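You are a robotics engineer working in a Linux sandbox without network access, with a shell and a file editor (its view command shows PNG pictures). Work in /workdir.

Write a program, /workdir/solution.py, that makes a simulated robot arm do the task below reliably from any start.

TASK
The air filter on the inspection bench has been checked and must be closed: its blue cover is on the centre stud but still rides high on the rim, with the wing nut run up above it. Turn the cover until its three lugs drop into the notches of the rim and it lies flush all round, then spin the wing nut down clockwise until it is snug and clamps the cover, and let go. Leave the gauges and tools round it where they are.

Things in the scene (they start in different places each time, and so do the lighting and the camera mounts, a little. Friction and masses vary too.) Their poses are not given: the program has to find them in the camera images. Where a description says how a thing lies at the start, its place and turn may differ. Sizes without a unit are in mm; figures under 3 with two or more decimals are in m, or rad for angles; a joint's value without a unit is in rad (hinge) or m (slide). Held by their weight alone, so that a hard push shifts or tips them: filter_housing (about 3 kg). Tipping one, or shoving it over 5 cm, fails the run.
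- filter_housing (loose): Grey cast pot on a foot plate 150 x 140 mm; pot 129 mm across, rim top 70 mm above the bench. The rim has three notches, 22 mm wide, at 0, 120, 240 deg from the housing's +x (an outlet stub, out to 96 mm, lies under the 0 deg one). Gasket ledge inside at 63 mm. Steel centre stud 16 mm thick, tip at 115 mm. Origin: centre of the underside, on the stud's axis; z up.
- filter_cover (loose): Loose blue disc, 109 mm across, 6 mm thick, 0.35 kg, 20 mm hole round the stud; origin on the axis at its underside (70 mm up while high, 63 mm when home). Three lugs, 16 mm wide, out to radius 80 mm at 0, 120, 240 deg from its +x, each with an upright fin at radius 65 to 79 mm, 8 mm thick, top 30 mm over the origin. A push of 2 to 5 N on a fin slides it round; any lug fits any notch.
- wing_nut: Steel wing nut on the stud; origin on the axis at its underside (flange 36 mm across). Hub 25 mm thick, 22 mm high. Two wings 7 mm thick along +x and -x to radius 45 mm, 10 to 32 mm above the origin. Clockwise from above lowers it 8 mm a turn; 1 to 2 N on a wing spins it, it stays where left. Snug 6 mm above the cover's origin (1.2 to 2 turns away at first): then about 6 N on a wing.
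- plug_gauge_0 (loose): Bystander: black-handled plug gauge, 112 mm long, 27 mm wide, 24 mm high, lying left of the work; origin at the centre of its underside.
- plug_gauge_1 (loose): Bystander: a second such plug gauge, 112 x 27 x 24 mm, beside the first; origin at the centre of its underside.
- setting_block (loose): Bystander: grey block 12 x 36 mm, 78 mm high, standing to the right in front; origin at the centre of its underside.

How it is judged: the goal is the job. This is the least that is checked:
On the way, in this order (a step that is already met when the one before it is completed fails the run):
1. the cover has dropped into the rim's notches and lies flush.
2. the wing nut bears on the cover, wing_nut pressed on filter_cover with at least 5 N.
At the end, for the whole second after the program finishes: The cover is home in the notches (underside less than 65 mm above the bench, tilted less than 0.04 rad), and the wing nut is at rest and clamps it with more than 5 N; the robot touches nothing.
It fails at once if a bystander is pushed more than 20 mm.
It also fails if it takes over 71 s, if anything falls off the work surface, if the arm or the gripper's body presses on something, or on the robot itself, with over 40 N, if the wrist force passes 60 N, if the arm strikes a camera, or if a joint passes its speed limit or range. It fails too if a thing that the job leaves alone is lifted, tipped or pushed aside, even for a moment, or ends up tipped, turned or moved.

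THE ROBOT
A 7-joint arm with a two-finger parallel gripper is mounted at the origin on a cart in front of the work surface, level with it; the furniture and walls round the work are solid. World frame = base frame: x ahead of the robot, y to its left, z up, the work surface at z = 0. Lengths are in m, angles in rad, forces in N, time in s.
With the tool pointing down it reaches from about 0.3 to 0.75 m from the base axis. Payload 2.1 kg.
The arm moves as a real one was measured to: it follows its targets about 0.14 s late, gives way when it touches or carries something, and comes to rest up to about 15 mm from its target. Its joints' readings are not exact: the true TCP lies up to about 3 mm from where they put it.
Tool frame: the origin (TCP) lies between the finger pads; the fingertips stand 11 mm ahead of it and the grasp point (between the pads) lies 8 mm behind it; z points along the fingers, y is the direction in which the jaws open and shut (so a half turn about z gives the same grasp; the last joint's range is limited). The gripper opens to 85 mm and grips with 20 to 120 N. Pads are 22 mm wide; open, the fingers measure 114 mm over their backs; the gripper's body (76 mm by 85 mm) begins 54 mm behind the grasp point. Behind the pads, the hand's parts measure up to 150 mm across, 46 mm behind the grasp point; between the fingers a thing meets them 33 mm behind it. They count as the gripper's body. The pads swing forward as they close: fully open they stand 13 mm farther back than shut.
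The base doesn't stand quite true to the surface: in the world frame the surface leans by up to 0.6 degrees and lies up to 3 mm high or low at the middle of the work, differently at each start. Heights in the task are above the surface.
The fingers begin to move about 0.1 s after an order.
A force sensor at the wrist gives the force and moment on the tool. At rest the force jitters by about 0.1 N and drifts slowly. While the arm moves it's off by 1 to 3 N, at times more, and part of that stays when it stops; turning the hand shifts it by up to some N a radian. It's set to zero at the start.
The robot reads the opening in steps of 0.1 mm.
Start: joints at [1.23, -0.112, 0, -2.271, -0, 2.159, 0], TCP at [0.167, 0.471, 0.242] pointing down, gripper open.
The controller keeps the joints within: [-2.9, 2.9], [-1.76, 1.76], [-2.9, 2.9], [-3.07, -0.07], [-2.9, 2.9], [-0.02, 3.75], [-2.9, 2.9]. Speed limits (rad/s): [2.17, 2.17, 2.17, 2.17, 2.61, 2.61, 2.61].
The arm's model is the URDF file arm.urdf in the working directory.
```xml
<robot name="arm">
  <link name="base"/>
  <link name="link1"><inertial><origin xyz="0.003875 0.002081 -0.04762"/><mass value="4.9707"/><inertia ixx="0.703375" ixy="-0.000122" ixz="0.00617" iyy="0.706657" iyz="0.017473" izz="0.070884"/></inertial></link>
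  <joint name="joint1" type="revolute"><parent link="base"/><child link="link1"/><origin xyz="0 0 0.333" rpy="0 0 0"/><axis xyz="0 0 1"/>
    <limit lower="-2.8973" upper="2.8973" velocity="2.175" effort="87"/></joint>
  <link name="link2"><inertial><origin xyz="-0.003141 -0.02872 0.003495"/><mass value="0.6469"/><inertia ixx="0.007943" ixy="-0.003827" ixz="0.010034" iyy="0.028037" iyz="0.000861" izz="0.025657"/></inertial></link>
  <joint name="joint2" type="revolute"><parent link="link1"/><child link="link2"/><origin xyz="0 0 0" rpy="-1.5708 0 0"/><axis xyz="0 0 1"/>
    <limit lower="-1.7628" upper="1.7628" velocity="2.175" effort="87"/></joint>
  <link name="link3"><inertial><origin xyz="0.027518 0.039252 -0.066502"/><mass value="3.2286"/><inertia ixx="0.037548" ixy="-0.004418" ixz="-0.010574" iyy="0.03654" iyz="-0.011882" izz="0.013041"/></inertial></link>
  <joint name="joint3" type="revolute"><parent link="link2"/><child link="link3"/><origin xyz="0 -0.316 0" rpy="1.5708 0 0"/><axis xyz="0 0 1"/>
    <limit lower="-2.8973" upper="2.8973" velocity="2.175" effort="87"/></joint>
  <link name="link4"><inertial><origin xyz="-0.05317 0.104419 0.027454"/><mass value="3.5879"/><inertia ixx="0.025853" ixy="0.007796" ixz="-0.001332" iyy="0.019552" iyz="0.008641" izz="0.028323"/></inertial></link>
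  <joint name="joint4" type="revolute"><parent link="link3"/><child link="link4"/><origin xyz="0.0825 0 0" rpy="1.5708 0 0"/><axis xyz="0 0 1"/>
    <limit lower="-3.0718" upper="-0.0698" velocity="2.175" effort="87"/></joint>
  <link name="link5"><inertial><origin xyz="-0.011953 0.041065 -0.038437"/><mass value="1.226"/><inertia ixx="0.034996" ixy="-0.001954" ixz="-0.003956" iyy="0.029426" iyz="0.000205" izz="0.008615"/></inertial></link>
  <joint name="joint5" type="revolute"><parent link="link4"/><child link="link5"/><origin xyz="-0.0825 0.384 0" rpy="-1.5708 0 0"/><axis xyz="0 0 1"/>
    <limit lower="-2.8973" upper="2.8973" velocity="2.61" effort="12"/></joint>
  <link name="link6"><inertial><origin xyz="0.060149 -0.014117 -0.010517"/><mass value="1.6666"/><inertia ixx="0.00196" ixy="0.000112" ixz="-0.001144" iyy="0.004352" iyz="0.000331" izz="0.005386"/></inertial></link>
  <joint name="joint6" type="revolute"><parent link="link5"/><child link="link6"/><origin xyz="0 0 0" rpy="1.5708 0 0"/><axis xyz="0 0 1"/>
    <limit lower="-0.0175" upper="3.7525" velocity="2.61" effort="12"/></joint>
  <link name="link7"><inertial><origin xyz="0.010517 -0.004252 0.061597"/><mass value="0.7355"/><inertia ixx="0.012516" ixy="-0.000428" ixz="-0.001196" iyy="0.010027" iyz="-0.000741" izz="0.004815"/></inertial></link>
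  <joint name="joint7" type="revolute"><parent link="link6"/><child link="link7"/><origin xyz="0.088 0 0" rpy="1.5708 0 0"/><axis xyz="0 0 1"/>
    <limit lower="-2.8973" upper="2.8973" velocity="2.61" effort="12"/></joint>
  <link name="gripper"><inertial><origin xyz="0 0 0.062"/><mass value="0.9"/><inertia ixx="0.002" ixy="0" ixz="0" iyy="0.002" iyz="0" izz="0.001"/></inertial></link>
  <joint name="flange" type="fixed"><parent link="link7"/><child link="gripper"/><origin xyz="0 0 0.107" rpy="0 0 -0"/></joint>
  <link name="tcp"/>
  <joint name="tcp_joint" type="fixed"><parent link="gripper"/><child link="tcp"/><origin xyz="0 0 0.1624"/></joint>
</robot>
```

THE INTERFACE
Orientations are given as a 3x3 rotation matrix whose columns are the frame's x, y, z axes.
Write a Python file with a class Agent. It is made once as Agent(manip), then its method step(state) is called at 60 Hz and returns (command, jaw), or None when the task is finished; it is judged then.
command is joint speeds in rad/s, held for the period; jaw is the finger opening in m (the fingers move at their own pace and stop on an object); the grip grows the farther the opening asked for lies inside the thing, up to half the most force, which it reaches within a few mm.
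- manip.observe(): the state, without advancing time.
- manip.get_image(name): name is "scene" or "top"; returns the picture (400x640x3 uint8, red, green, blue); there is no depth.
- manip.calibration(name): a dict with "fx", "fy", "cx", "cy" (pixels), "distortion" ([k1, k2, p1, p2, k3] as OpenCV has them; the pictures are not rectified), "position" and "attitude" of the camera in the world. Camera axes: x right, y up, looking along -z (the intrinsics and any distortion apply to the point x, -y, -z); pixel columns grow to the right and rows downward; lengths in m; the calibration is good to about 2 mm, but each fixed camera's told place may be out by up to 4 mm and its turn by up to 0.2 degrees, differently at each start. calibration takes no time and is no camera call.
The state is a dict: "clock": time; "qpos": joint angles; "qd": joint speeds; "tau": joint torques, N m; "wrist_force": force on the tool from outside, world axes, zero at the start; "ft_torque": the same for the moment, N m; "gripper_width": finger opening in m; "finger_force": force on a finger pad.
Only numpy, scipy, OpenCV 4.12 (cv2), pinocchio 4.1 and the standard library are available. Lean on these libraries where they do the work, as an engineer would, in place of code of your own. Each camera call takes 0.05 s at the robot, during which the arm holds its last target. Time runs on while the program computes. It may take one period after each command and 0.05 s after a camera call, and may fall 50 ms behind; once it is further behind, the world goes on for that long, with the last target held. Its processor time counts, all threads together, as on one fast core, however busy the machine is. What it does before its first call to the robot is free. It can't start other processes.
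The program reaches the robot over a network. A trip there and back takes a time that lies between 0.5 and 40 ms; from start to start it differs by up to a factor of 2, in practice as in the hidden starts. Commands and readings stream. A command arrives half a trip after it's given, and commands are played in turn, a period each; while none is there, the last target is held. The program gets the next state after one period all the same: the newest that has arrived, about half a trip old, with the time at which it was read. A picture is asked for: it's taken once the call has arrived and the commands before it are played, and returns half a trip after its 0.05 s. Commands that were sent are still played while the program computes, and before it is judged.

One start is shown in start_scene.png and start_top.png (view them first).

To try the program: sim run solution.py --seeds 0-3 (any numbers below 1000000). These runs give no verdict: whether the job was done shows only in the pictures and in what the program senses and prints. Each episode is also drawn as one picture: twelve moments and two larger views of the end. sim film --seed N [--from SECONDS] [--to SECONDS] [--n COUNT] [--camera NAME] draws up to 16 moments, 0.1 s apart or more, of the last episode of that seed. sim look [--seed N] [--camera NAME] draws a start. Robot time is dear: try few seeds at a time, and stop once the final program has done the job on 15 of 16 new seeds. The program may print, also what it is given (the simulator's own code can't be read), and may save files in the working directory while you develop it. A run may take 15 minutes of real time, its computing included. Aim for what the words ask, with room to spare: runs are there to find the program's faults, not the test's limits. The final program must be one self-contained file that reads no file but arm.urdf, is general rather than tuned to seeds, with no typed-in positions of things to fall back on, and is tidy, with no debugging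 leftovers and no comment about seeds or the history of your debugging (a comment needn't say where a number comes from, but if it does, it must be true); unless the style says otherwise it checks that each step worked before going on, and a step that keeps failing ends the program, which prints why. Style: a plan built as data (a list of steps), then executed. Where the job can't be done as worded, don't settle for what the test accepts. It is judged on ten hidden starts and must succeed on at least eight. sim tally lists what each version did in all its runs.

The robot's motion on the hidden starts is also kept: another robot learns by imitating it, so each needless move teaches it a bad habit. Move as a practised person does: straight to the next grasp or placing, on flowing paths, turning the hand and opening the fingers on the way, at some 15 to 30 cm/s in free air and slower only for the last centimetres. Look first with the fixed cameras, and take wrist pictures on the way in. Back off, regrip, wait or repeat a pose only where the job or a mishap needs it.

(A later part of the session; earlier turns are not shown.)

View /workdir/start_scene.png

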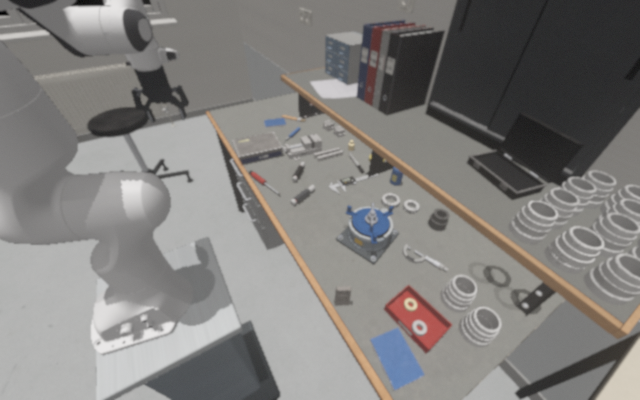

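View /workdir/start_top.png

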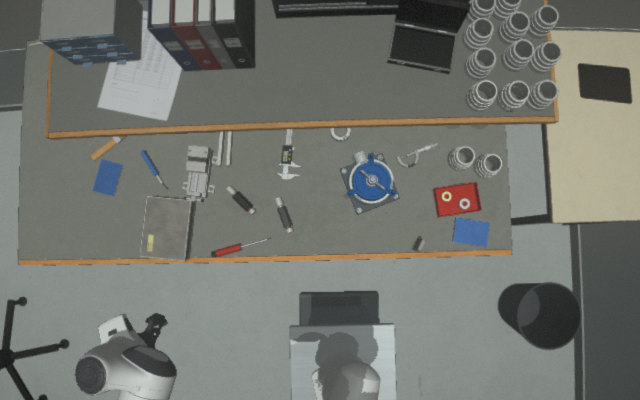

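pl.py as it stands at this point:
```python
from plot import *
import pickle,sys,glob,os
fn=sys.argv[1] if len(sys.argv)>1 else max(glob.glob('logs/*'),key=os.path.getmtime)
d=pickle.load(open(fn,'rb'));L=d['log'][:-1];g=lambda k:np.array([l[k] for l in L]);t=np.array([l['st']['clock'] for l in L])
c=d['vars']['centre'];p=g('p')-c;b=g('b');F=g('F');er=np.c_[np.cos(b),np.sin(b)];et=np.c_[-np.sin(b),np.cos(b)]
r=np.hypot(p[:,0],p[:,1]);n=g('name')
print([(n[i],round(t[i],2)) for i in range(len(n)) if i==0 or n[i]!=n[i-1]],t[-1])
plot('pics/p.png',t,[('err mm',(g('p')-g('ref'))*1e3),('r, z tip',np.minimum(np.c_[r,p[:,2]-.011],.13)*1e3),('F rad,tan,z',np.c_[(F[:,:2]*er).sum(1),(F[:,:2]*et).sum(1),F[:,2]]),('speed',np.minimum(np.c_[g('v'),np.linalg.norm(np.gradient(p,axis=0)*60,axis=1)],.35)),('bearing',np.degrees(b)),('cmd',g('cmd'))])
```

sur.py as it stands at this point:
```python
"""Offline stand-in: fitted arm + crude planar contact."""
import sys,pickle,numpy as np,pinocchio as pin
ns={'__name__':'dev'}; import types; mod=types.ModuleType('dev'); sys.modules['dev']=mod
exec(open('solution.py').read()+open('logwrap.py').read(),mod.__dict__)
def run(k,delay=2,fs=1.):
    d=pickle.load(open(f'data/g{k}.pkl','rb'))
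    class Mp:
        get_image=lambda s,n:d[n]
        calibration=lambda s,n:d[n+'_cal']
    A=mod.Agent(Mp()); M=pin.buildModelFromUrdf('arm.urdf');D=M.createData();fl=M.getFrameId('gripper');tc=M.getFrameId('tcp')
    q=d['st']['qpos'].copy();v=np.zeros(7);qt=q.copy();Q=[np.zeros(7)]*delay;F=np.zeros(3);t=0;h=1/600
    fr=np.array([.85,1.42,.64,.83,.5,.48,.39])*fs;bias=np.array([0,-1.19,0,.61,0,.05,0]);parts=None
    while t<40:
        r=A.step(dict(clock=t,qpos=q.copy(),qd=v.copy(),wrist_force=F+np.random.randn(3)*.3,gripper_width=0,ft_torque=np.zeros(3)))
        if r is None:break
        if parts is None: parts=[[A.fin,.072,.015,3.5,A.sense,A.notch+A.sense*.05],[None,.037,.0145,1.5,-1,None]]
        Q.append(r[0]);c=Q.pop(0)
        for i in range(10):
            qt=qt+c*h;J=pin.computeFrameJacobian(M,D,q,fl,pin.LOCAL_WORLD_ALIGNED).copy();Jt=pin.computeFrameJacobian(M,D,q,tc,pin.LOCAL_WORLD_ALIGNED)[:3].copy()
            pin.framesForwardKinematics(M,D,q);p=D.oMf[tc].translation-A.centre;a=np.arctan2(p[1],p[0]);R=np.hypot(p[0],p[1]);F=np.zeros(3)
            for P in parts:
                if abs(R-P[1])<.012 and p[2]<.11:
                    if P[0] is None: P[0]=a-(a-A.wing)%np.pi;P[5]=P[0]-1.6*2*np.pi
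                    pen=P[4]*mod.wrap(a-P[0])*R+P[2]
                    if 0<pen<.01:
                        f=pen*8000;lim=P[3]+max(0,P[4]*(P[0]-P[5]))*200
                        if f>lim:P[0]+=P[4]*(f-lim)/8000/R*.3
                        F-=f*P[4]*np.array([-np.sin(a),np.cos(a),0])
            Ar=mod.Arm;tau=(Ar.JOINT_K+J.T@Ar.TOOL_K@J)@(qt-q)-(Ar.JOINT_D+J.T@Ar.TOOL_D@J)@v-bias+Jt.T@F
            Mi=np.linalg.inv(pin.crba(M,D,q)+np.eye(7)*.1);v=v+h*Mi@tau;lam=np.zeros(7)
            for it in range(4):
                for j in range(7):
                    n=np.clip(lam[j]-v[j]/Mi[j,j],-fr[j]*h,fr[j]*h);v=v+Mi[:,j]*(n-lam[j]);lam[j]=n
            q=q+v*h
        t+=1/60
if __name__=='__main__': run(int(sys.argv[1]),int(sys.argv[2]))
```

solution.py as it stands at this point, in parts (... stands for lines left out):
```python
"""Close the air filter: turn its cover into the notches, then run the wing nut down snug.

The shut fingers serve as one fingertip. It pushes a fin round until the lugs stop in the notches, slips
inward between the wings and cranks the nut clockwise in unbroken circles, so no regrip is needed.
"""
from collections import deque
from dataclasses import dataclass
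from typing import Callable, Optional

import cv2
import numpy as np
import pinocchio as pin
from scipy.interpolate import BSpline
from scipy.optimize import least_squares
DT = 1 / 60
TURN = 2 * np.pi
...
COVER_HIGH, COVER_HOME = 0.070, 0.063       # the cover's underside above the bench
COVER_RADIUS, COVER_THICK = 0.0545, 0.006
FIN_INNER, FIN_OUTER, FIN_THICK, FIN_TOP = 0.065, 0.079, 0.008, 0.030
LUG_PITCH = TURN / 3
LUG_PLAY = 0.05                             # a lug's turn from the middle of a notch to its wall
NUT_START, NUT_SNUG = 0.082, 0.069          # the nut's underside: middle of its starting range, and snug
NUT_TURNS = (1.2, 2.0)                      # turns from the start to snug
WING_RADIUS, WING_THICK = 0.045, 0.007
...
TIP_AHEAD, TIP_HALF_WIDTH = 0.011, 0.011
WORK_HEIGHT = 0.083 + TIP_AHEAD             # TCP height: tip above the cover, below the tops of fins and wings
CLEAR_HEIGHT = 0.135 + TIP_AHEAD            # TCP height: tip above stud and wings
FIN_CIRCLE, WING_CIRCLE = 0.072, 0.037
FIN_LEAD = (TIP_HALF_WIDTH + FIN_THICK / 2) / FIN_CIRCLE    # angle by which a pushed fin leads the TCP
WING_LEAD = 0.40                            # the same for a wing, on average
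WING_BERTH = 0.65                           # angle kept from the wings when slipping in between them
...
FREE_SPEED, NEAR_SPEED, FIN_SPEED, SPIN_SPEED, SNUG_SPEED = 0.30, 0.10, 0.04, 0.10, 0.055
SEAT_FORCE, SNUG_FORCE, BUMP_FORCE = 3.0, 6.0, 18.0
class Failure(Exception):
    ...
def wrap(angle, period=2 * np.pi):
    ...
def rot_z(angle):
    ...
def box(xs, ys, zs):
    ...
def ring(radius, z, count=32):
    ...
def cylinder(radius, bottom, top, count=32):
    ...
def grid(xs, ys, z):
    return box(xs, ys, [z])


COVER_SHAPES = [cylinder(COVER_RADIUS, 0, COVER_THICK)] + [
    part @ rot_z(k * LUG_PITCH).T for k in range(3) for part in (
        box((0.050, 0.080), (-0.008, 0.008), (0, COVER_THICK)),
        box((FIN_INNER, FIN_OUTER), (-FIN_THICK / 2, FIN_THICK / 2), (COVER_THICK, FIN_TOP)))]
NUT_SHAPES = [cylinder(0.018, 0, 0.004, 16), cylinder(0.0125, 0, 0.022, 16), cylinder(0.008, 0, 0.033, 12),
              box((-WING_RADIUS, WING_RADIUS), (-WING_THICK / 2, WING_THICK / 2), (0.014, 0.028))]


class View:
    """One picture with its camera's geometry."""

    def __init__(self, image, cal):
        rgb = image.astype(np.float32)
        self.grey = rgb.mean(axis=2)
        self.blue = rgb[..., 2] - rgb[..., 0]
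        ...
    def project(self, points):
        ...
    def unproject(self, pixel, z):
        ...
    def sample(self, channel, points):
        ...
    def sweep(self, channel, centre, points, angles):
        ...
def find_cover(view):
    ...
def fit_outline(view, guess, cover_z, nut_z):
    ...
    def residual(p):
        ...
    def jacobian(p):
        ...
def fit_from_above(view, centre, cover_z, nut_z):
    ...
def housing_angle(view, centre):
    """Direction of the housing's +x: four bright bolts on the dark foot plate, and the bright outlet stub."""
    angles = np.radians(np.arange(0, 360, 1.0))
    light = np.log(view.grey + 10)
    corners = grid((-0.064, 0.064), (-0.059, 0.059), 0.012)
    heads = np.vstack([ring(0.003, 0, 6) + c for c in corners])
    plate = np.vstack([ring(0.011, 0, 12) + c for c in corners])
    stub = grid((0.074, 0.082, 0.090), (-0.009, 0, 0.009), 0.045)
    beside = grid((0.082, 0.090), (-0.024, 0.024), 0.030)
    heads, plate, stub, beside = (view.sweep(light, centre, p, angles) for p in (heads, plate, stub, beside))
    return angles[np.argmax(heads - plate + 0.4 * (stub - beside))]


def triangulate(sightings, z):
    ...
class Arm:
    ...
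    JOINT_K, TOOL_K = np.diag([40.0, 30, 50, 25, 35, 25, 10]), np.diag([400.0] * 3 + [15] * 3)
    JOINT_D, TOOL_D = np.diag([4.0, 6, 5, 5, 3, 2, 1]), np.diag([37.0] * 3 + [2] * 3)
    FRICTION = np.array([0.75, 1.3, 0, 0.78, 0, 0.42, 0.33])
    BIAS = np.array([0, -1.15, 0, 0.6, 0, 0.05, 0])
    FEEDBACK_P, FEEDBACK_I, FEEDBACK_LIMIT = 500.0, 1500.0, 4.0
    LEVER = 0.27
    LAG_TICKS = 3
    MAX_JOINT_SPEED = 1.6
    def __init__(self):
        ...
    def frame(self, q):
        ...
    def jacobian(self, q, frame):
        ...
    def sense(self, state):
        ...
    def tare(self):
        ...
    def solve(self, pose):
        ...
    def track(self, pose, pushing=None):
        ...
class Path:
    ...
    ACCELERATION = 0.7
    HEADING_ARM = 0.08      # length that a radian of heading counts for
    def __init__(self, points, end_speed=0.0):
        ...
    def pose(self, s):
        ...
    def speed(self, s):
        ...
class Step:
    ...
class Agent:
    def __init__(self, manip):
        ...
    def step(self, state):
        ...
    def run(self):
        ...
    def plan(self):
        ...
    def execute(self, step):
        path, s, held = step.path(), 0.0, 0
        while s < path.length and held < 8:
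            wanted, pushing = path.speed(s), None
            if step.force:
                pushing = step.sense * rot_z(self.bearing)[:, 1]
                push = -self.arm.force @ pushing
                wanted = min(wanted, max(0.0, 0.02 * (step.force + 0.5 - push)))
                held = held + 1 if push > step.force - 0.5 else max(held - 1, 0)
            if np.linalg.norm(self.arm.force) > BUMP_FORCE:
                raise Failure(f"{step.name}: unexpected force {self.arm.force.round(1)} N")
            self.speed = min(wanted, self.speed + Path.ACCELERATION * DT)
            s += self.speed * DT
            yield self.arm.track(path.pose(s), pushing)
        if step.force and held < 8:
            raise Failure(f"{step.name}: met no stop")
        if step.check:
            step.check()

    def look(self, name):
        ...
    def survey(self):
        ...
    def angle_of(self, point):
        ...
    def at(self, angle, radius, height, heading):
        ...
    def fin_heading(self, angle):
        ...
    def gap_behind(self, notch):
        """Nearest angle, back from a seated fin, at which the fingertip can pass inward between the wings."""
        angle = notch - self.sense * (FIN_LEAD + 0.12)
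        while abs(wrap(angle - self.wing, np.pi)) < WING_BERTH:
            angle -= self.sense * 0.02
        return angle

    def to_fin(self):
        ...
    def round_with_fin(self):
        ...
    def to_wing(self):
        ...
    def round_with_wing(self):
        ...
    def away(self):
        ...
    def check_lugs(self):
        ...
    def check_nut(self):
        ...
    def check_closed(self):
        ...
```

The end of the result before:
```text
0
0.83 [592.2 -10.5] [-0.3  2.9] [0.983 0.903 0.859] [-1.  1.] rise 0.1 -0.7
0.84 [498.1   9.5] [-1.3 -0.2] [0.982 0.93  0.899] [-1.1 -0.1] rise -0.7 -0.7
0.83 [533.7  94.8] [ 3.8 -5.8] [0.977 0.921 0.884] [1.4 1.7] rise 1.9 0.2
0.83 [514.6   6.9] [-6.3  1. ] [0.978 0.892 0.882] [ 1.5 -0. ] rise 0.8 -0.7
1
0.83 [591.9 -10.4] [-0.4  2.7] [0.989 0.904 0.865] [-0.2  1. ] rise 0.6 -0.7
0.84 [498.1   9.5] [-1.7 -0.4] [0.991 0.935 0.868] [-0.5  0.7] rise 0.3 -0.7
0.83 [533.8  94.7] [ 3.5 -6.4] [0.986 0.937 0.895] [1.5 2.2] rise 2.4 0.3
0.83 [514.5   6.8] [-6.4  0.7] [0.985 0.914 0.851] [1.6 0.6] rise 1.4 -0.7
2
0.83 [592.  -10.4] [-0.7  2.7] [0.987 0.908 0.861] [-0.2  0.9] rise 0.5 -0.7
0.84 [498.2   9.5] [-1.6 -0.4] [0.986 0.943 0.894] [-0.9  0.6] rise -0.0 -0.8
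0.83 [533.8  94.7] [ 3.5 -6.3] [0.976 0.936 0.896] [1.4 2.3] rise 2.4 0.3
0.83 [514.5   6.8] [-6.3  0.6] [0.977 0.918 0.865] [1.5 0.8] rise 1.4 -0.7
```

```bash
cd /workdir; cat > solution.py <<'E'
"""Close the air filter: turn its cover into the notches, then run the wing nut down snug.

The shut fingers serve as one fingertip. It pushes a fin round until the lugs stop in the notches, slips
inward between the wings and cranks the nut clockwise in unbroken circles, so no regrip is needed.
Both pushes end on force and are kept light, because the housing slides easily on the bench.
"""
from collections import deque
from dataclasses import dataclass
from typing import Callable, Optional

import cv2
import numpy as np
import pinocchio as pin
from scipy.interpolate import BSpline
from scipy.optimize import least_squares

DT = 1 / 60
TURN = 2 * np.pi
ATTEMPTS = 3

# The parts (m, rad).
COVER_HIGH, COVER_HOME = 0.070, 0.063       # the cover's underside above the bench
COVER_RADIUS, COVER_THICK = 0.0545, 0.006
FIN_INNER, FIN_OUTER, FIN_THICK, FIN_TOP = 0.065, 0.079, 0.008, 0.030
LUG_PITCH = TURN / 3
LUG_PLAY = 0.05                             # a lug's turn from the middle of a notch to its wall
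NUT_START, NUT_SNUG = 0.082, 0.069          # the nut's underside: middle of its starting range, and snug
FEWEST_TURNS, MOST_TURNS = 1.2, 2.0         # of the nut, from the start to snug
WING_RADIUS, WING_THICK = 0.045, 0.007

# The fingertip and its paths (m, rad).
TIP_AHEAD, TIP_HALF_WIDTH = 0.011, 0.011
WORK_HEIGHT = 0.083 + TIP_AHEAD             # TCP height: tip above the cover, below the tops of fins and wings
CLEAR_HEIGHT = 0.170 + TIP_AHEAD            # TCP height: tip well above stud and wings
FIN_CIRCLE, WING_CIRCLE = 0.072, 0.039      # radii on which the TCP goes round the stud
FIN_LEAD = (TIP_HALF_WIDTH + FIN_THICK / 2) / FIN_CIRCLE    # angle by which a pushed fin leads the TCP
WING_LEAD = 0.40                            # the same for a wing, roughly
RUN_UP = 0.026                              # the fingertip comes down this far short of touching
WING_BERTH = 0.65                           # angle kept from the wings when slipping in between them
NEAR_SIDE = np.radians(120)                 # fins are pushed within this angle of the side facing the robot

# Speeds (m/s) and pushes (N).
FREE_SPEED, NEAR_SPEED = 0.30, 0.10
SLIDE_SPEED, SEAT_SPEED = 0.06, 0.03
SPIN_SPEED, SNUG_SPEED = 0.12, 0.065
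SEAT_RISE = 2.0                             # extra resistance that tells of a lug at a notch's wall
SNUG_FORCE, LEAST_SNUG_FORCE = 7.5, 5.0     # aimed at, and accepted if the housing gives way first
BUMP_FORCE = 15.0


class Failure(Exception):
    """A step did not work; the message says why."""


# ---------------------------------------------------------------- geometry

def wrap(angle, period=TURN):
    return (angle + period / 2) % period - period / 2


def rot_z(angle):
    c, s = np.cos(angle), np.sin(angle)
    return np.array([[c, -s, 0], [s, c, 0], [0, 0, 1]])


def grid(xs, ys, zs):
    return np.array([(x, y, z) for x in xs for y in ys for z in zs])


def rings(radius, zs, count):
    angles = np.linspace(0, TURN, count, endpoint=False)
    return np.array([(radius * np.cos(a), radius * np.sin(a), z) for a in angles for z in zs])


# Cover and nut as convex pieces, each given by its corners.
COVER_PIECES = [rings(COVER_RADIUS, (0, COVER_THICK), 32)] + [
    piece @ rot_z(k * LUG_PITCH).T for k in range(3) for piece in (
        grid((0.050, 0.080), (-0.008, 0.008), (0, COVER_THICK)),
        grid((FIN_INNER, FIN_OUTER), (-FIN_THICK / 2, FIN_THICK / 2), (COVER_THICK, FIN_TOP)))]
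NUT_PIECES = [rings(0.018, (0, 0.004), 16), rings(0.0125, (0, 0.022), 16), rings(0.008, (0, 0.033), 12),
              grid((-WING_RADIUS, WING_RADIUS), (-WING_THICK / 2, WING_THICK / 2), (0.014, 0.028))]


# ---------------------------------------------------------------- vision

class View:
    """One picture with its camera's geometry."""

    def __init__(self, image, cal):
        rgb = image.astype(np.float32)
        self.grey = rgb.mean(axis=2)
        self.blue = rgb[..., 2] - rgb[..., 0]
        self.position = np.asarray(cal["position"], float)
        self.rotation = np.diag([1.0, -1, -1]) @ np.asarray(cal["attitude"]).T
        self.matrix = np.array([[cal["fx"], 0, cal["cx"]], [0, cal["fy"], cal["cy"]], [0, 0, 1]])
        self.distortion = np.asarray(cal["distortion"], float)

    def project(self, points):
        local = (np.reshape(points, (-1, 3)) - self.position) @ self.rotation.T
        pixels, _ = cv2.projectPoints(local, np.zeros(3), np.zeros(3), self.matrix, self.distortion)
        return pixels.reshape(np.shape(points)[:-1] + (2,))

    def unproject(self, pixel, z):
        x, y = cv2.undistortPoints(np.array([[pixel]], float), self.matrix, self.distortion)[0, 0]
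        ray = self.rotation.T @ (x, y, 1)
        return self.position + ray * (z - self.position[2]) / ray[2]

    def sweep(self, channel, xy, points, angles):
        """Mean of a channel over a pattern of points, for each turn of the pattern about an upright axis."""
        pixels = self.project(np.array([points @ rot_z(a).T for a in angles]) + np.append(xy, 0))
        return cv2.remap(channel, pixels.astype(np.float32), None, cv2.INTER_LINEAR).mean(axis=1)


def find_cover(top):
    """Rough (x, y, cover angle, nut angle): the cover is a blue ring with nothing blue within or round it."""
    z = COVER_HIGH + COVER_THICK
    scale = top.matrix[0, 0] / (top.position[2] - z)
    half = int(0.075 * scale) + 1
    radius = np.hypot(*np.mgrid[-half:half + 1, -half:half + 1]) / scale
    zones = (((radius > 0.022) & (radius < 0.051), 1.0), (radius < 0.015, -0.6),
             ((radius > 0.059) & (radius < 0.072), -1.0))
    kernel = sum(weight * zone / zone.sum() for zone, weight in zones).astype(np.float32)
    score = cv2.filter2D(np.clip((top.blue - 15) / 40, 0, 1), -1, kernel)
    xy = top.unproject(cv2.minMaxLoc(score)[3], z)[:2]

    angles = np.radians(np.arange(0, 180, 3))
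    lug = grid((0.062, 0.068, 0.074), (-0.004, 0, 0.004), [z])
    lugs = np.vstack([lug @ rot_z(k * LUG_PITCH).T for k in range(3)])
    wings = grid((-0.040, -0.033, -0.026, 0.026, 0.033, 0.040), (-0.002, 0.002), [NUT_START + 0.025])
    return np.r_[xy, angles[np.argmax(top.sweep(top.blue, xy, lugs, angles))],
                 angles[np.argmin(top.sweep(top.blue, xy, wings, angles))]]


def fit_outline(view, guess, cover_z, nut_z):
    """Refine (x, y, cover angle, nut angle) until the drawn blue outline matches the picture."""
    half, fine = 40, 4
    middle = np.round(view.project(np.append(guess[:2], cover_z)))
    seen = cv2.getRectSubPix(view.blue, (2 * half + 1,) * 2, tuple(middle))
    background = np.median(seen)
    face = np.median(view.sweep(view.blue, guess[:2], grid([0.040], [0], [cover_z + COVER_THICK]),
                                np.linspace(0, TURN, 32)))
    seen = cv2.GaussianBlur(np.clip((seen - background) / max(face - background, 20), 0, 1), (0, 0), 0.7)

    def residual(p):
        canvas = np.zeros((len(seen) * fine,) * 2, np.uint8)
        for pieces, angle, z, ink in ((COVER_PIECES, p[2], cover_z, 1), (NUT_PIECES, p[3], nut_z, 0)):
            pixels = view.project(np.vstack(pieces) @ rot_z(angle).T + (p[0], p[1], z))
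            pixels = np.round(((pixels - middle + half + 0.5) * fine - 0.5) * 16).astype(np.int32)
            for corners in np.split(pixels, np.cumsum([len(piece) for piece in pieces])[:-1]):
                cv2.fillConvexPoly(canvas, cv2.convexHull(corners), ink, shift=4)
        drawn = cv2.resize(canvas.astype(np.float32), seen.shape, interpolation=cv2.INTER_AREA)
        return (cv2.GaussianBlur(drawn, (0, 0), 1.0) - seen).ravel().astype(float)

    steps = np.array([0.001, 0.001, 0.02, 0.04])

    def jacobian(p):
        return np.column_stack([residual(p + s) - residual(p - s) for s in np.diag(steps)]) / (2 * steps)

    fit = least_squares(residual, guess, jacobian, x_scale=steps, max_nfev=8, ftol=0.01)
    if 2 * fit.cost > 0.35 * np.sum(seen ** 2):
        raise Failure("the cover is not clearly seen")
    return fit.x


def housing_angle(top, xy):
    """Direction of the housing's +x: four bright bolts on the dark foot plate, and the bright outlet stub."""
    angles = np.radians(np.arange(0, 360, 1.0))
    bolts = grid((-0.064, 0.064), (-0.059, 0.059), [0.012])
    patterns = ((np.vstack([rings(0.003, [0], 6) + bolt for bolt in bolts]), 1.0),
                (np.vstack([rings(0.011, [0], 12) + bolt for bolt in bolts]), -1.0),
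                (grid((0.074, 0.082, 0.090), (-0.009, 0, 0.009), [0.045]), 0.4),
                (grid((0.082, 0.090), (-0.024, 0.024), [0.030]), -0.4))
    light = np.log(top.grey + 10)
    return angles[np.argmax(sum(weight * top.sweep(light, xy, points, angles) for points, weight in patterns))]


def triangulate(sightings, z):
    """Place on the bench under a point z above it, from (view, xy seen) pairs weighted by their accuracy."""
    normal = np.diag([0, 0, 1 / 0.002 ** 2])
    right = normal @ (0, 0, z)
    for view, xy in sightings:
        point = np.append(xy, z)
        ray = point - view.position
        weight = (np.eye(3) - np.outer(ray, ray) / (ray @ ray)) / (0.002 ** 2 + 0.0015 ** 2 * (ray @ ray))
        normal, right = normal + weight, right + weight @ point
    return np.linalg.solve(normal, right) - (0, 0, z)


# ---------------------------------------------------------------- motion

class Arm:
    """Makes the compliant arm track a TCP pose (x, y, z, heading), tool down, and feels the fingertip's force.

    The joint target is set off from the wanted pose by what damping, inertia and joint friction will take,
    plus feedback on the TCP's error. Gains and friction follow a recording of the arm in free air.
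    """
    JOINT_K, TOOL_K = np.diag([40.0, 30, 50, 25, 35, 25, 10]), np.diag([400.0] * 3 + [15] * 3)
    JOINT_D, TOOL_D = np.diag([4.0, 6, 5, 5, 3, 2, 1]), np.diag([37.0] * 3 + [2] * 3)
    FRICTION = np.array([0.75, 1.3, 0, 0.78, 0, 0.42, 0.33])
    BIAS = np.array([0, -1.15, 0, 0.6, 0, 0.05, 0])
    FEEDBACK_P, FEEDBACK_I, INTEGRAL_LIMIT = 400.0, 1200.0, 4.0
    LAG_TICKS = 4
    MAX_JOINT_SPEED = 1.6
    LEVER = 0.27                    # wrist moment per newton of sideways force at the fingertip
    IK_JOINTS = [0, 1, 3, 4, 5, 6]  # the third joint stays put, which keeps the elbow up

    def __init__(self, state):
        self.model = pin.buildModelFromUrdf("arm.urdf")
        self.data = self.model.createData()
        self.tcp, self.flange = self.model.getFrameId("tcp"), self.model.getFrameId("gripper")
        self.q = self.target = np.array(state["qpos"], float)
        self.smooth = [self.q, self.q]
        self.qd, self.torque = np.zeros(7), np.zeros(7)
        self.integral, self.force = np.zeros(3), np.zeros(3)
        frame = self.frame(self.q)
        self.position = frame.translation
        self.pose = np.append(self.position, np.arctan2(frame.rotation[1, 0], frame.rotation[0, 0]))
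        self.sent = deque([self.position] * self.LAG_TICKS, self.LAG_TICKS)

    def frame(self, q):
        pin.framesForwardKinematics(self.model, self.data, q)
        return self.data.oMf[self.tcp].copy()

    def jacobian(self, q, frame):
        return pin.computeFrameJacobian(self.model, self.data, q, frame, pin.LOCAL_WORLD_ALIGNED).copy()

    def sense(self, state):
        """Sideways force is taken from the wrist moment, which is far steadier than the force reading."""
        self.position = self.frame(np.asarray(state["qpos"], float)).translation
        moment = state["ft_torque"]
        force = np.array([-moment[1] / self.LEVER, moment[0] / self.LEVER, state["wrist_force"][2]])
        self.force += 0.5 * (force - self.force)

    def solve(self, pose):
        rotation = rot_z(pose[3]) @ np.diag([1.0, -1, -1])
        q = self.q.copy()
        for _ in range(2):
            frame = self.frame(q)
            error = np.append(pose[:3] - frame.translation, pin.log3(rotation @ frame.rotation.T))
            q[self.IK_JOINTS] += np.linalg.solve(self.jacobian(q, self.tcp)[:, self.IK_JOINTS], error)
        return q

    def track(self, pose, pushing):
        """Joint speeds for this period. No error is integrated along `pushing`, a unit vector or zero."""
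        self.pose = pose
        q = self.solve(pose)
        for i in range(2):
            q = self.smooth[i] = self.smooth[i] + 0.35 * (q - self.smooth[i])
        qd = (q - self.q) / DT
        qdd = (qd - self.qd) / DT
        self.q, self.qd = q, qd

        error = self.sent[0] - self.position
        self.sent.append(self.frame(q).translation)
        integral = self.integral + self.FEEDBACK_I * DT * error
        self.integral = np.clip(integral - pushing * (pushing @ integral), -self.INTEGRAL_LIMIT, self.INTEGRAL_LIMIT)

        flange = self.jacobian(q, self.flange)
        torque = ((self.JOINT_D + flange.T @ self.TOOL_D @ flange) @ qd
                  + pin.crba(self.model, self.data, q) @ qdd
                  + self.FRICTION * np.tanh((qd + 0.04 * qdd) / 0.03) + self.BIAS
                  + self.jacobian(q, self.tcp)[:3].T @ (self.FEEDBACK_P * error + self.integral))
        self.torque += 0.5 * (torque - self.torque)
        target = q + np.linalg.solve(self.JOINT_K + flange.T @ self.TOOL_K @ flange, self.torque)
        command = (target - self.target) / DT
        command /= max(1.0, np.abs(command).max() / self.MAX_JOINT_SPEED)
        self.target = self.target + command * DT
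        return command


class Path:
    """A B-spline through (x, y, z, heading), with the speed allowed along it."""
    ACCELERATION = 0.7
    HEADING_ARM = 0.02              # length that a radian of heading counts for

    def __init__(self, points):
        """Each control point is (pose, speed there); the last one's speed is what the path ends with."""
        control = np.array([np.append(pose, speed) for pose, speed in points])
        self.end_speed = control[-1, 4]
        control[-1, 4] = control[-2, 4]
        degree = min(3, len(control) - 1)
        knots = np.r_[[0.0] * degree, np.linspace(0, 1, len(control) - degree + 1), [1.0] * degree]
        curve = BSpline(knots, control, degree)(np.linspace(0, 1, 30 * len(control)))
        self.poses = curve[:, :4]
        chords = np.diff(self.poses, axis=0) * (1, 1, 1, self.HEADING_ARM)
        lengths = np.linalg.norm(chords, axis=1) + 1e-9
        self.distance = np.append(0, np.cumsum(lengths))
        self.length = self.distance[-1]
        bend = np.linalg.norm(np.diff(chords / lengths[:, None], axis=0), axis=1) / lengths[1:]
        squared = np.minimum(curve[:, 4] ** 2, self.ACCELERATION / (np.pad(bend, 1, "edge") + 1e-6))
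        squared[-1] = self.end_speed ** 2
        braking = 2 * self.ACCELERATION * self.distance
        self.squared_speed = np.minimum.accumulate((squared + braking)[::-1])[::-1] - braking

    def pose(self, s):
        return np.array([np.interp(s, self.distance, column) for column in self.poses.T])

    def speed(self, s):
        return np.sqrt(max(np.interp(s, self.distance, self.squared_speed), 1e-5))


# ---------------------------------------------------------------- the job

@dataclass
class Step:
    """One stroke of the plan. Its path is laid out from wherever the previous stroke ended."""
    name: str
    path: Callable[[], Path]
    way: int = 0                                # of a push round the stud: +1 anticlockwise, -1 clockwise
    stop_force: Optional[Callable[[], float]] = None    # the stroke must end on this resistance
    check: Optional[Callable[[], None]] = None


class Agent:
    def __init__(self, manip):
        cv2.setNumThreads(1)
        self.manip = manip
        self.arm = Arm(manip.observe())
        self.lookout = self.arm.pose            # here the arm hides nothing from the cameras
        self.speed = 0.0
        self.centre = np.zeros(3)               # the stud's foot on the bench, once seen
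        self.bearing = 0.0                      # the TCP's measured angle round the stud, not wrapped
        self.pushes = deque([0.0], 12)          # the latest resistances felt along a push
        self.nut_turns = 0.0
        self.program = self.run()

    def step(self, state):
        self.arm.sense(state)
        self.bearing += wrap(self.angle_of(self.arm.position) - self.bearing)
        command = next(self.program, None)
        return None if command is None else (command, 0.0)

    def run(self):
        for attempt in range(1, ATTEMPTS + 1):
            try:
                self.survey()
                for step in self.plan():
                    yield from self.execute(step)
                print(f"Closed: the cover is home and the nut is snug after {self.nut_turns:.2f} turns.")
                return
            except Failure as why:
                print(f"Attempt {attempt} failed: {why}.")
            yield from self.follow(self.to_lookout(), bump_force=np.inf)
        print("Giving up.")

    def plan(self):
        nut = [Step("spin the nut snug", self.round_with_wing, -1, lambda: SNUG_FORCE, self.check_nut),
               Step("let go", self.up_and_clear, check=self.check_closed)]
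        if self.seated:
            return [Step("come down behind a wing", self.down_to_wing)] + nut
        return [Step("come down and take up a fin", self.down_to_fin, self.way),
                Step("turn the cover home", self.round_with_fin, self.way,
                     lambda: max(np.median(self.pushes), 0.5) + SEAT_RISE, self.check_lugs),
                Step("slip in between the wings", self.in_to_wing)] + nut

    def execute(self, step):
        try:
            stop_force = step.stop_force() if step.stop_force else np.inf
            stopped = yield from self.follow(step.path(), step.way, stop_force)
            if step.stop_force and not stopped:
                raise Failure("met no stop")
            if step.check:
                step.check()
        except Failure as why:
            raise Failure(f"{step.name}: {why}") from None

    def follow(self, path, way=0, stop_force=np.inf, bump_force=BUMP_FORCE):
        """Run along a path, easing off as the push nears stop_force. True if resistance ended the stroke.

        Travelling on under most of that force also ends it: then the housing itself is giving way.
        """
        s, unloaded = 0.0, self.bearing
        while s < path.length:
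            if np.linalg.norm(self.arm.force) > bump_force:
                raise Failure(f"unexpected force {self.arm.force.round(1)} N")
            pushing = way * rot_z(self.bearing)[:, 1]
            push = -self.arm.force @ pushing
            self.pushes.append(push)
            if push < max(0.55 * stop_force, stop_force - 3, SEAT_RISE):
                unloaded = self.bearing
            if min(list(self.pushes)[-3:]) > stop_force or way * (self.bearing - unloaded) > 0.25:
                self.speed = 0.0
                return True
            easing = max(0.0, 0.015 * (stop_force + 1 - push))
            self.speed = min(path.speed(s), self.speed + Path.ACCELERATION * DT, easing)
            s += self.speed * DT
            yield self.arm.track(path.pose(s), pushing)
        if path.end_speed == 0:
            for _ in range(10):
                yield self.arm.track(path.pose(s), np.zeros(3))
        return False

    # -- looking

    def look(self, camera):
        return View(self.manip.get_image(camera), self.manip.calibration(camera))

    def survey(self):
        """Find stud, notches, fins and wings, and choose the fin to push."""
        top, side = self.look("top"), self.look("scene")
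        self.seen_height = COVER_HIGH
        above = fit_outline(top, find_cover(top), COVER_HIGH, NUT_START)
        housing = housing_angle(top, above[:2])
        turn = wrap(housing - above[2], LUG_PITCH)
        self.seated = abs(turn) < 2 * LUG_PLAY
        if self.seated:
            self.seen_height = COVER_HOME
            above = fit_outline(top, above, COVER_HOME, NUT_SNUG + 0.005)
        self.side_fit = fit_outline(side, above, self.seen_height, NUT_START)
        self.centre = triangulate([(top, above[:2]), (side, self.side_fit[:2])], self.seen_height + COVER_THICK)
        self.wing = above[3]
        self.way = 1 if turn > 0 else -1
        self.facing = self.angle_of(np.zeros(3))

        def cost(notch):
            """Travel in metres; heavier for strokes round the far side, where the shelf is near the hand."""
            landing = notch - turn - self.way * (FIN_LEAD + RUN_UP / FIN_CIRCLE)
            gap = self.gap_behind(notch)
            beyond = max(abs(a - self.facing) for a in (landing, gap, notch)) - NEAR_SIDE
            flight = np.linalg.norm(self.at(landing, FIN_CIRCLE, 0, 0)[:2] - self.arm.pose[:2])
            return flight + 3 * FIN_CIRCLE * abs(gap - notch) + 10 * max(beyond, 0)

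        self.notch = min((self.facing + wrap(housing + k * LUG_PITCH - self.facing) for k in range(3)), key=cost)
        self.fin = self.notch - turn

    # -- paths

    def angle_of(self, point):
        return np.arctan2(point[1] - self.centre[1], point[0] - self.centre[0])

    def at(self, angle, radius, height, heading):
        return np.append(self.centre + (radius * np.cos(angle), radius * np.sin(angle), height), heading)

    def fin_heading(self, angle):
        """The hand's heading that keeps the side of the fingertip flat on a fin at this angle."""
        middle, preferred = (self.fin + self.notch) / 2, self.lookout[3] / 3
        return preferred + wrap(middle - np.pi / 2 - preferred, np.pi) + angle - middle

    def gap_behind(self, notch):
        """Nearest angle, back from a seated fin, at which the fingertip can pass inward between the wings."""
        angle = notch - self.way * (FIN_LEAD + 0.12)
        while abs(wrap(angle - self.wing, np.pi)) < WING_BERTH:
            angle -= self.way * 0.02
        return angle

    def descent(self, touch, radius, way, heading):
        """Control points that fly over and swing down onto a circle, just short of the angle `touch`."""
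        start, run_up = self.arm.pose, way * RUN_UP / radius
        above = self.at(touch - run_up, radius, CLEAR_HEIGHT, heading)
        halfway = (start + above) / 2
        halfway[2] = max(start[2], above[2])
        return [(start, FREE_SPEED), (halfway, FREE_SPEED), (above, FREE_SPEED),
                (self.at(touch - 0.95 * run_up, radius, WORK_HEIGHT + 0.025, heading), 0.18),
                (self.at(touch - 0.8 * run_up, radius, WORK_HEIGHT, heading), 0.08)]

    def down_to_fin(self):
        touch, heading = self.fin - self.way * FIN_LEAD, self.fin_heading(self.fin)
        return Path(self.descent(touch, FIN_CIRCLE, self.way, heading) + [
            (self.at(touch + self.way * a, FIN_CIRCLE, WORK_HEIGHT, heading + self.way * max(a, 0)), 0.04)
            for a in (-0.12, 0, 0.08, 0.16)])

    def round_with_fin(self):
        lead = self.way * FIN_LEAD
        first = self.fin + wrap(self.angle_of(self.arm.pose) + lead - self.fin)
        fins = np.linspace(first, self.notch + self.way * 0.30, 14)[1:]
        speeds = np.interp(self.way * (fins - self.notch), (-0.25, -0.08), (SLIDE_SPEED, SEAT_SPEED))
        return Path([(self.arm.pose, speeds[0])] + [
            (self.at(a - lead, FIN_CIRCLE, WORK_HEIGHT, self.fin_heading(a)), v) for a, v in zip(fins, speeds)])

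    def in_to_wing(self):
        start, gap = self.arm.pose, self.gap_behind(self.notch)
        first = self.notch - self.way * (FIN_LEAD + 0.12)
        stations = [(a, FIN_CIRCLE - 0.003) for a in np.linspace(first, gap, 1 + round(abs(gap - first) / 0.15))]
        stations += [(gap, 0.055), (gap, WING_CIRCLE + 0.002)]
        return Path([(start, NEAR_SPEED)] + [(self.at(a, r, WORK_HEIGHT, start[3]), NEAR_SPEED) for a, r in stations]
                    + [(self.at(gap - 0.15, WING_CIRCLE, WORK_HEIGHT, start[3]), SNUG_SPEED)])

    def down_to_wing(self):
        touch = self.facing + wrap(self.wing - self.facing, np.pi) + WING_LEAD
        return Path(self.descent(touch, WING_CIRCLE, -1, 0.0)
                    + [(self.at(touch + 0.25, WING_CIRCLE, WORK_HEIGHT, 0.0), SNUG_SPEED)])

    def round_with_wing(self):
        """Clockwise circles: gently onto the wing, briskly while the nut can't be snug yet, then gently again.

        On the way the hand turns to heading zero, with its narrow side to the shelf.
        """
        first = self.bearing + wrap(self.angle_of(self.arm.pose) - self.bearing)
        self.wing_touch = first - (first - self.wing) % np.pi + WING_LEAD
        angles = np.arange(first, self.wing_touch - (MOST_TURNS + 0.3) * TURN, -0.15)[1:]
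        brisk = SNUG_SPEED if self.seated else SPIN_SPEED
        speeds = np.interp((self.wing_touch - angles) / TURN,
                           (-0.12, -0.04, 0.03, 0.10, FEWEST_TURNS - 0.15, FEWEST_TURNS - 0.03),
                           (NEAR_SPEED, SNUG_SPEED, SNUG_SPEED, brisk, brisk, SNUG_SPEED))
        headings = self.arm.pose[3] * (1 + np.cos(np.minimum(1.2 * (first - angles), np.pi))) / 2
        return Path([(self.arm.pose, speeds[0])] + [
            (self.at(a, WING_CIRCLE, WORK_HEIGHT, h), v) for a, h, v in zip(angles, headings, speeds)])

    def up_and_clear(self):
        start, back = self.arm.pose, self.bearing + 0.2
        return Path([(start, NEAR_SPEED),
                     (self.at(back, WING_CIRCLE, WORK_HEIGHT, start[3]), NEAR_SPEED),
                     (self.at(back, WING_CIRCLE, WORK_HEIGHT + 0.02, start[3]), FREE_SPEED),
                     (self.at(back, WING_CIRCLE, CLEAR_HEIGHT + 0.02, start[3]), 0.0)])

    def to_lookout(self):
        """After a mishap: yield to whatever is being pushed, rise, and get out of the cameras' way."""
        self.speed = 0.0
        start = self.arm.pose
        eased = np.append(self.arm.position + np.clip(0.001 * self.arm.force, -0.004, 0.004), start[3])
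        return Path([(start, NEAR_SPEED), (eased, NEAR_SPEED)]
                    + [(np.r_[eased[:2], max(z, eased[2]), eased[3]], FREE_SPEED)
                       for z in (WORK_HEIGHT + 0.04, self.lookout[2])]
                    + [(self.lookout, 0.0)])

    # -- checks

    def check_lugs(self):
        """A lug can only meet a notch's wall if it has dropped, so the stop must lie at the notch."""
        miss = wrap(self.bearing + self.way * (FIN_LEAD - LUG_PLAY) - self.notch)
        if abs(miss) > 0.15:
            raise Failure(f"the cover stopped {np.degrees(miss):.0f} degrees from the notch")

    def check_nut(self):
        """On a cover that is not home the nut would come to a stop most of a turn too soon."""
        self.nut_turns += (self.wing_touch - self.bearing) / TURN
        if self.nut_turns < FEWEST_TURNS - 0.1:
            raise Failure(f"the nut stopped after only {self.nut_turns:.2f} turns")
        if max(self.pushes) < LEAST_SNUG_FORCE:
            raise Failure(f"the housing gave way at {max(self.pushes):.1f} N")

    def check_closed(self):
        """Seen from the side, a cover that rides high seems to lie farther off than one that is home."""
        side = self.look("scene")
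        guess = np.r_[self.side_fit[:2], self.notch, self.bearing - 0.2 - WING_LEAD]
        fit = fit_outline(side, guess, COVER_HOME, NUT_SNUG)
        ray = np.append(guess[:2], COVER_HOME) - side.position
        rise = -ray[2] * ((fit - guess)[:2] @ ray[:2]) / (ray[:2] @ ray[:2])
        if rise > 0.005:
            raise Failure(f"the cover seems to ride {1000 * rise:.0f} mm high")
E
sed -i 's/        get_image=lambda s,n:d\[n\]/&\n        observe=lambda s:d["st"]/' sur.py
cat >> logwrap.py <<'E'
    def check_lugs(s):
        print('way', s.way, 'fin', np.degrees([s.fin, s.notch, s.gap_behind(s.notch)]).round() % 360, 'miss %.1f' % (s.way*np.degrees(wrap(s.bearing + s.way * (FIN_LEAD - LUG_PLAY) - s.notch))), 'c', s.centre.round(3), 'side-fused', ((s.side_fit[:2]-s.centre[:2])*1e3).round(1))
        super().check_lugs()
    def check_nut(s):
        print('snug', np.round(list(s.pushes)[-4:], 1), s.arm.position.round(4)); super().check_nut()
_fo = fit_outline
def fit_outline(view, guess, cz, nz):
    r = _fo(view, guess, cz, nz)
    if nz == NUT_SNUG:
        ray = np.append(guess[:2], COVER_HOME) - view.position
        print('final shift', ((r - guess)[:2] * 1e3).round(1), np.degrees(r - guess)[2:].round(1), 'rise %.1f' % (-1e3*ray[2] * ((r - guess)[:2] @ ray[:2]) / (ray[:2] @ ray[:2])))
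    return r
E
mkdir -p old; mv logs/* old/; python3 sur.py 1 2; python3 pl.py
```

View /workdir/pics/p.png

```text
Traceback (most recent call last):
  File "/workdir/sur.py", line 37, in <module>
    if __name__=='__main__': run(int(sys.argv[1]),int(sys.argv[2]))
                             ~~~^^^^^^^^^^^^^^^^^^^^^^^^^^^^^^^^^^^
  File "/workdir/sur.py", line 17, in run
    if parts is None: parts=[[A.fin,.072,.015,3.5,A.sense,A.notch+A.sense*.05],[None,.037,.0145,1.5,-1,None]]
                                                  ^^^^^^^
AttributeError: 'Agent' object has no attribute 'sense'
Traceback (most recent call last):
  File "/workdir/pl.py", line 3, in <module>
    fn=sys.argv[1] if len(sys.argv)>1 else max(glob.glob('logs/*'),key=os.path.getmtime)
                                           ~~~^^^^^^^^^^^^^^^^^^^^^^^^^^^^^^^^^^^^^^^^^^
ValueError: max() iterable argument is empty
```

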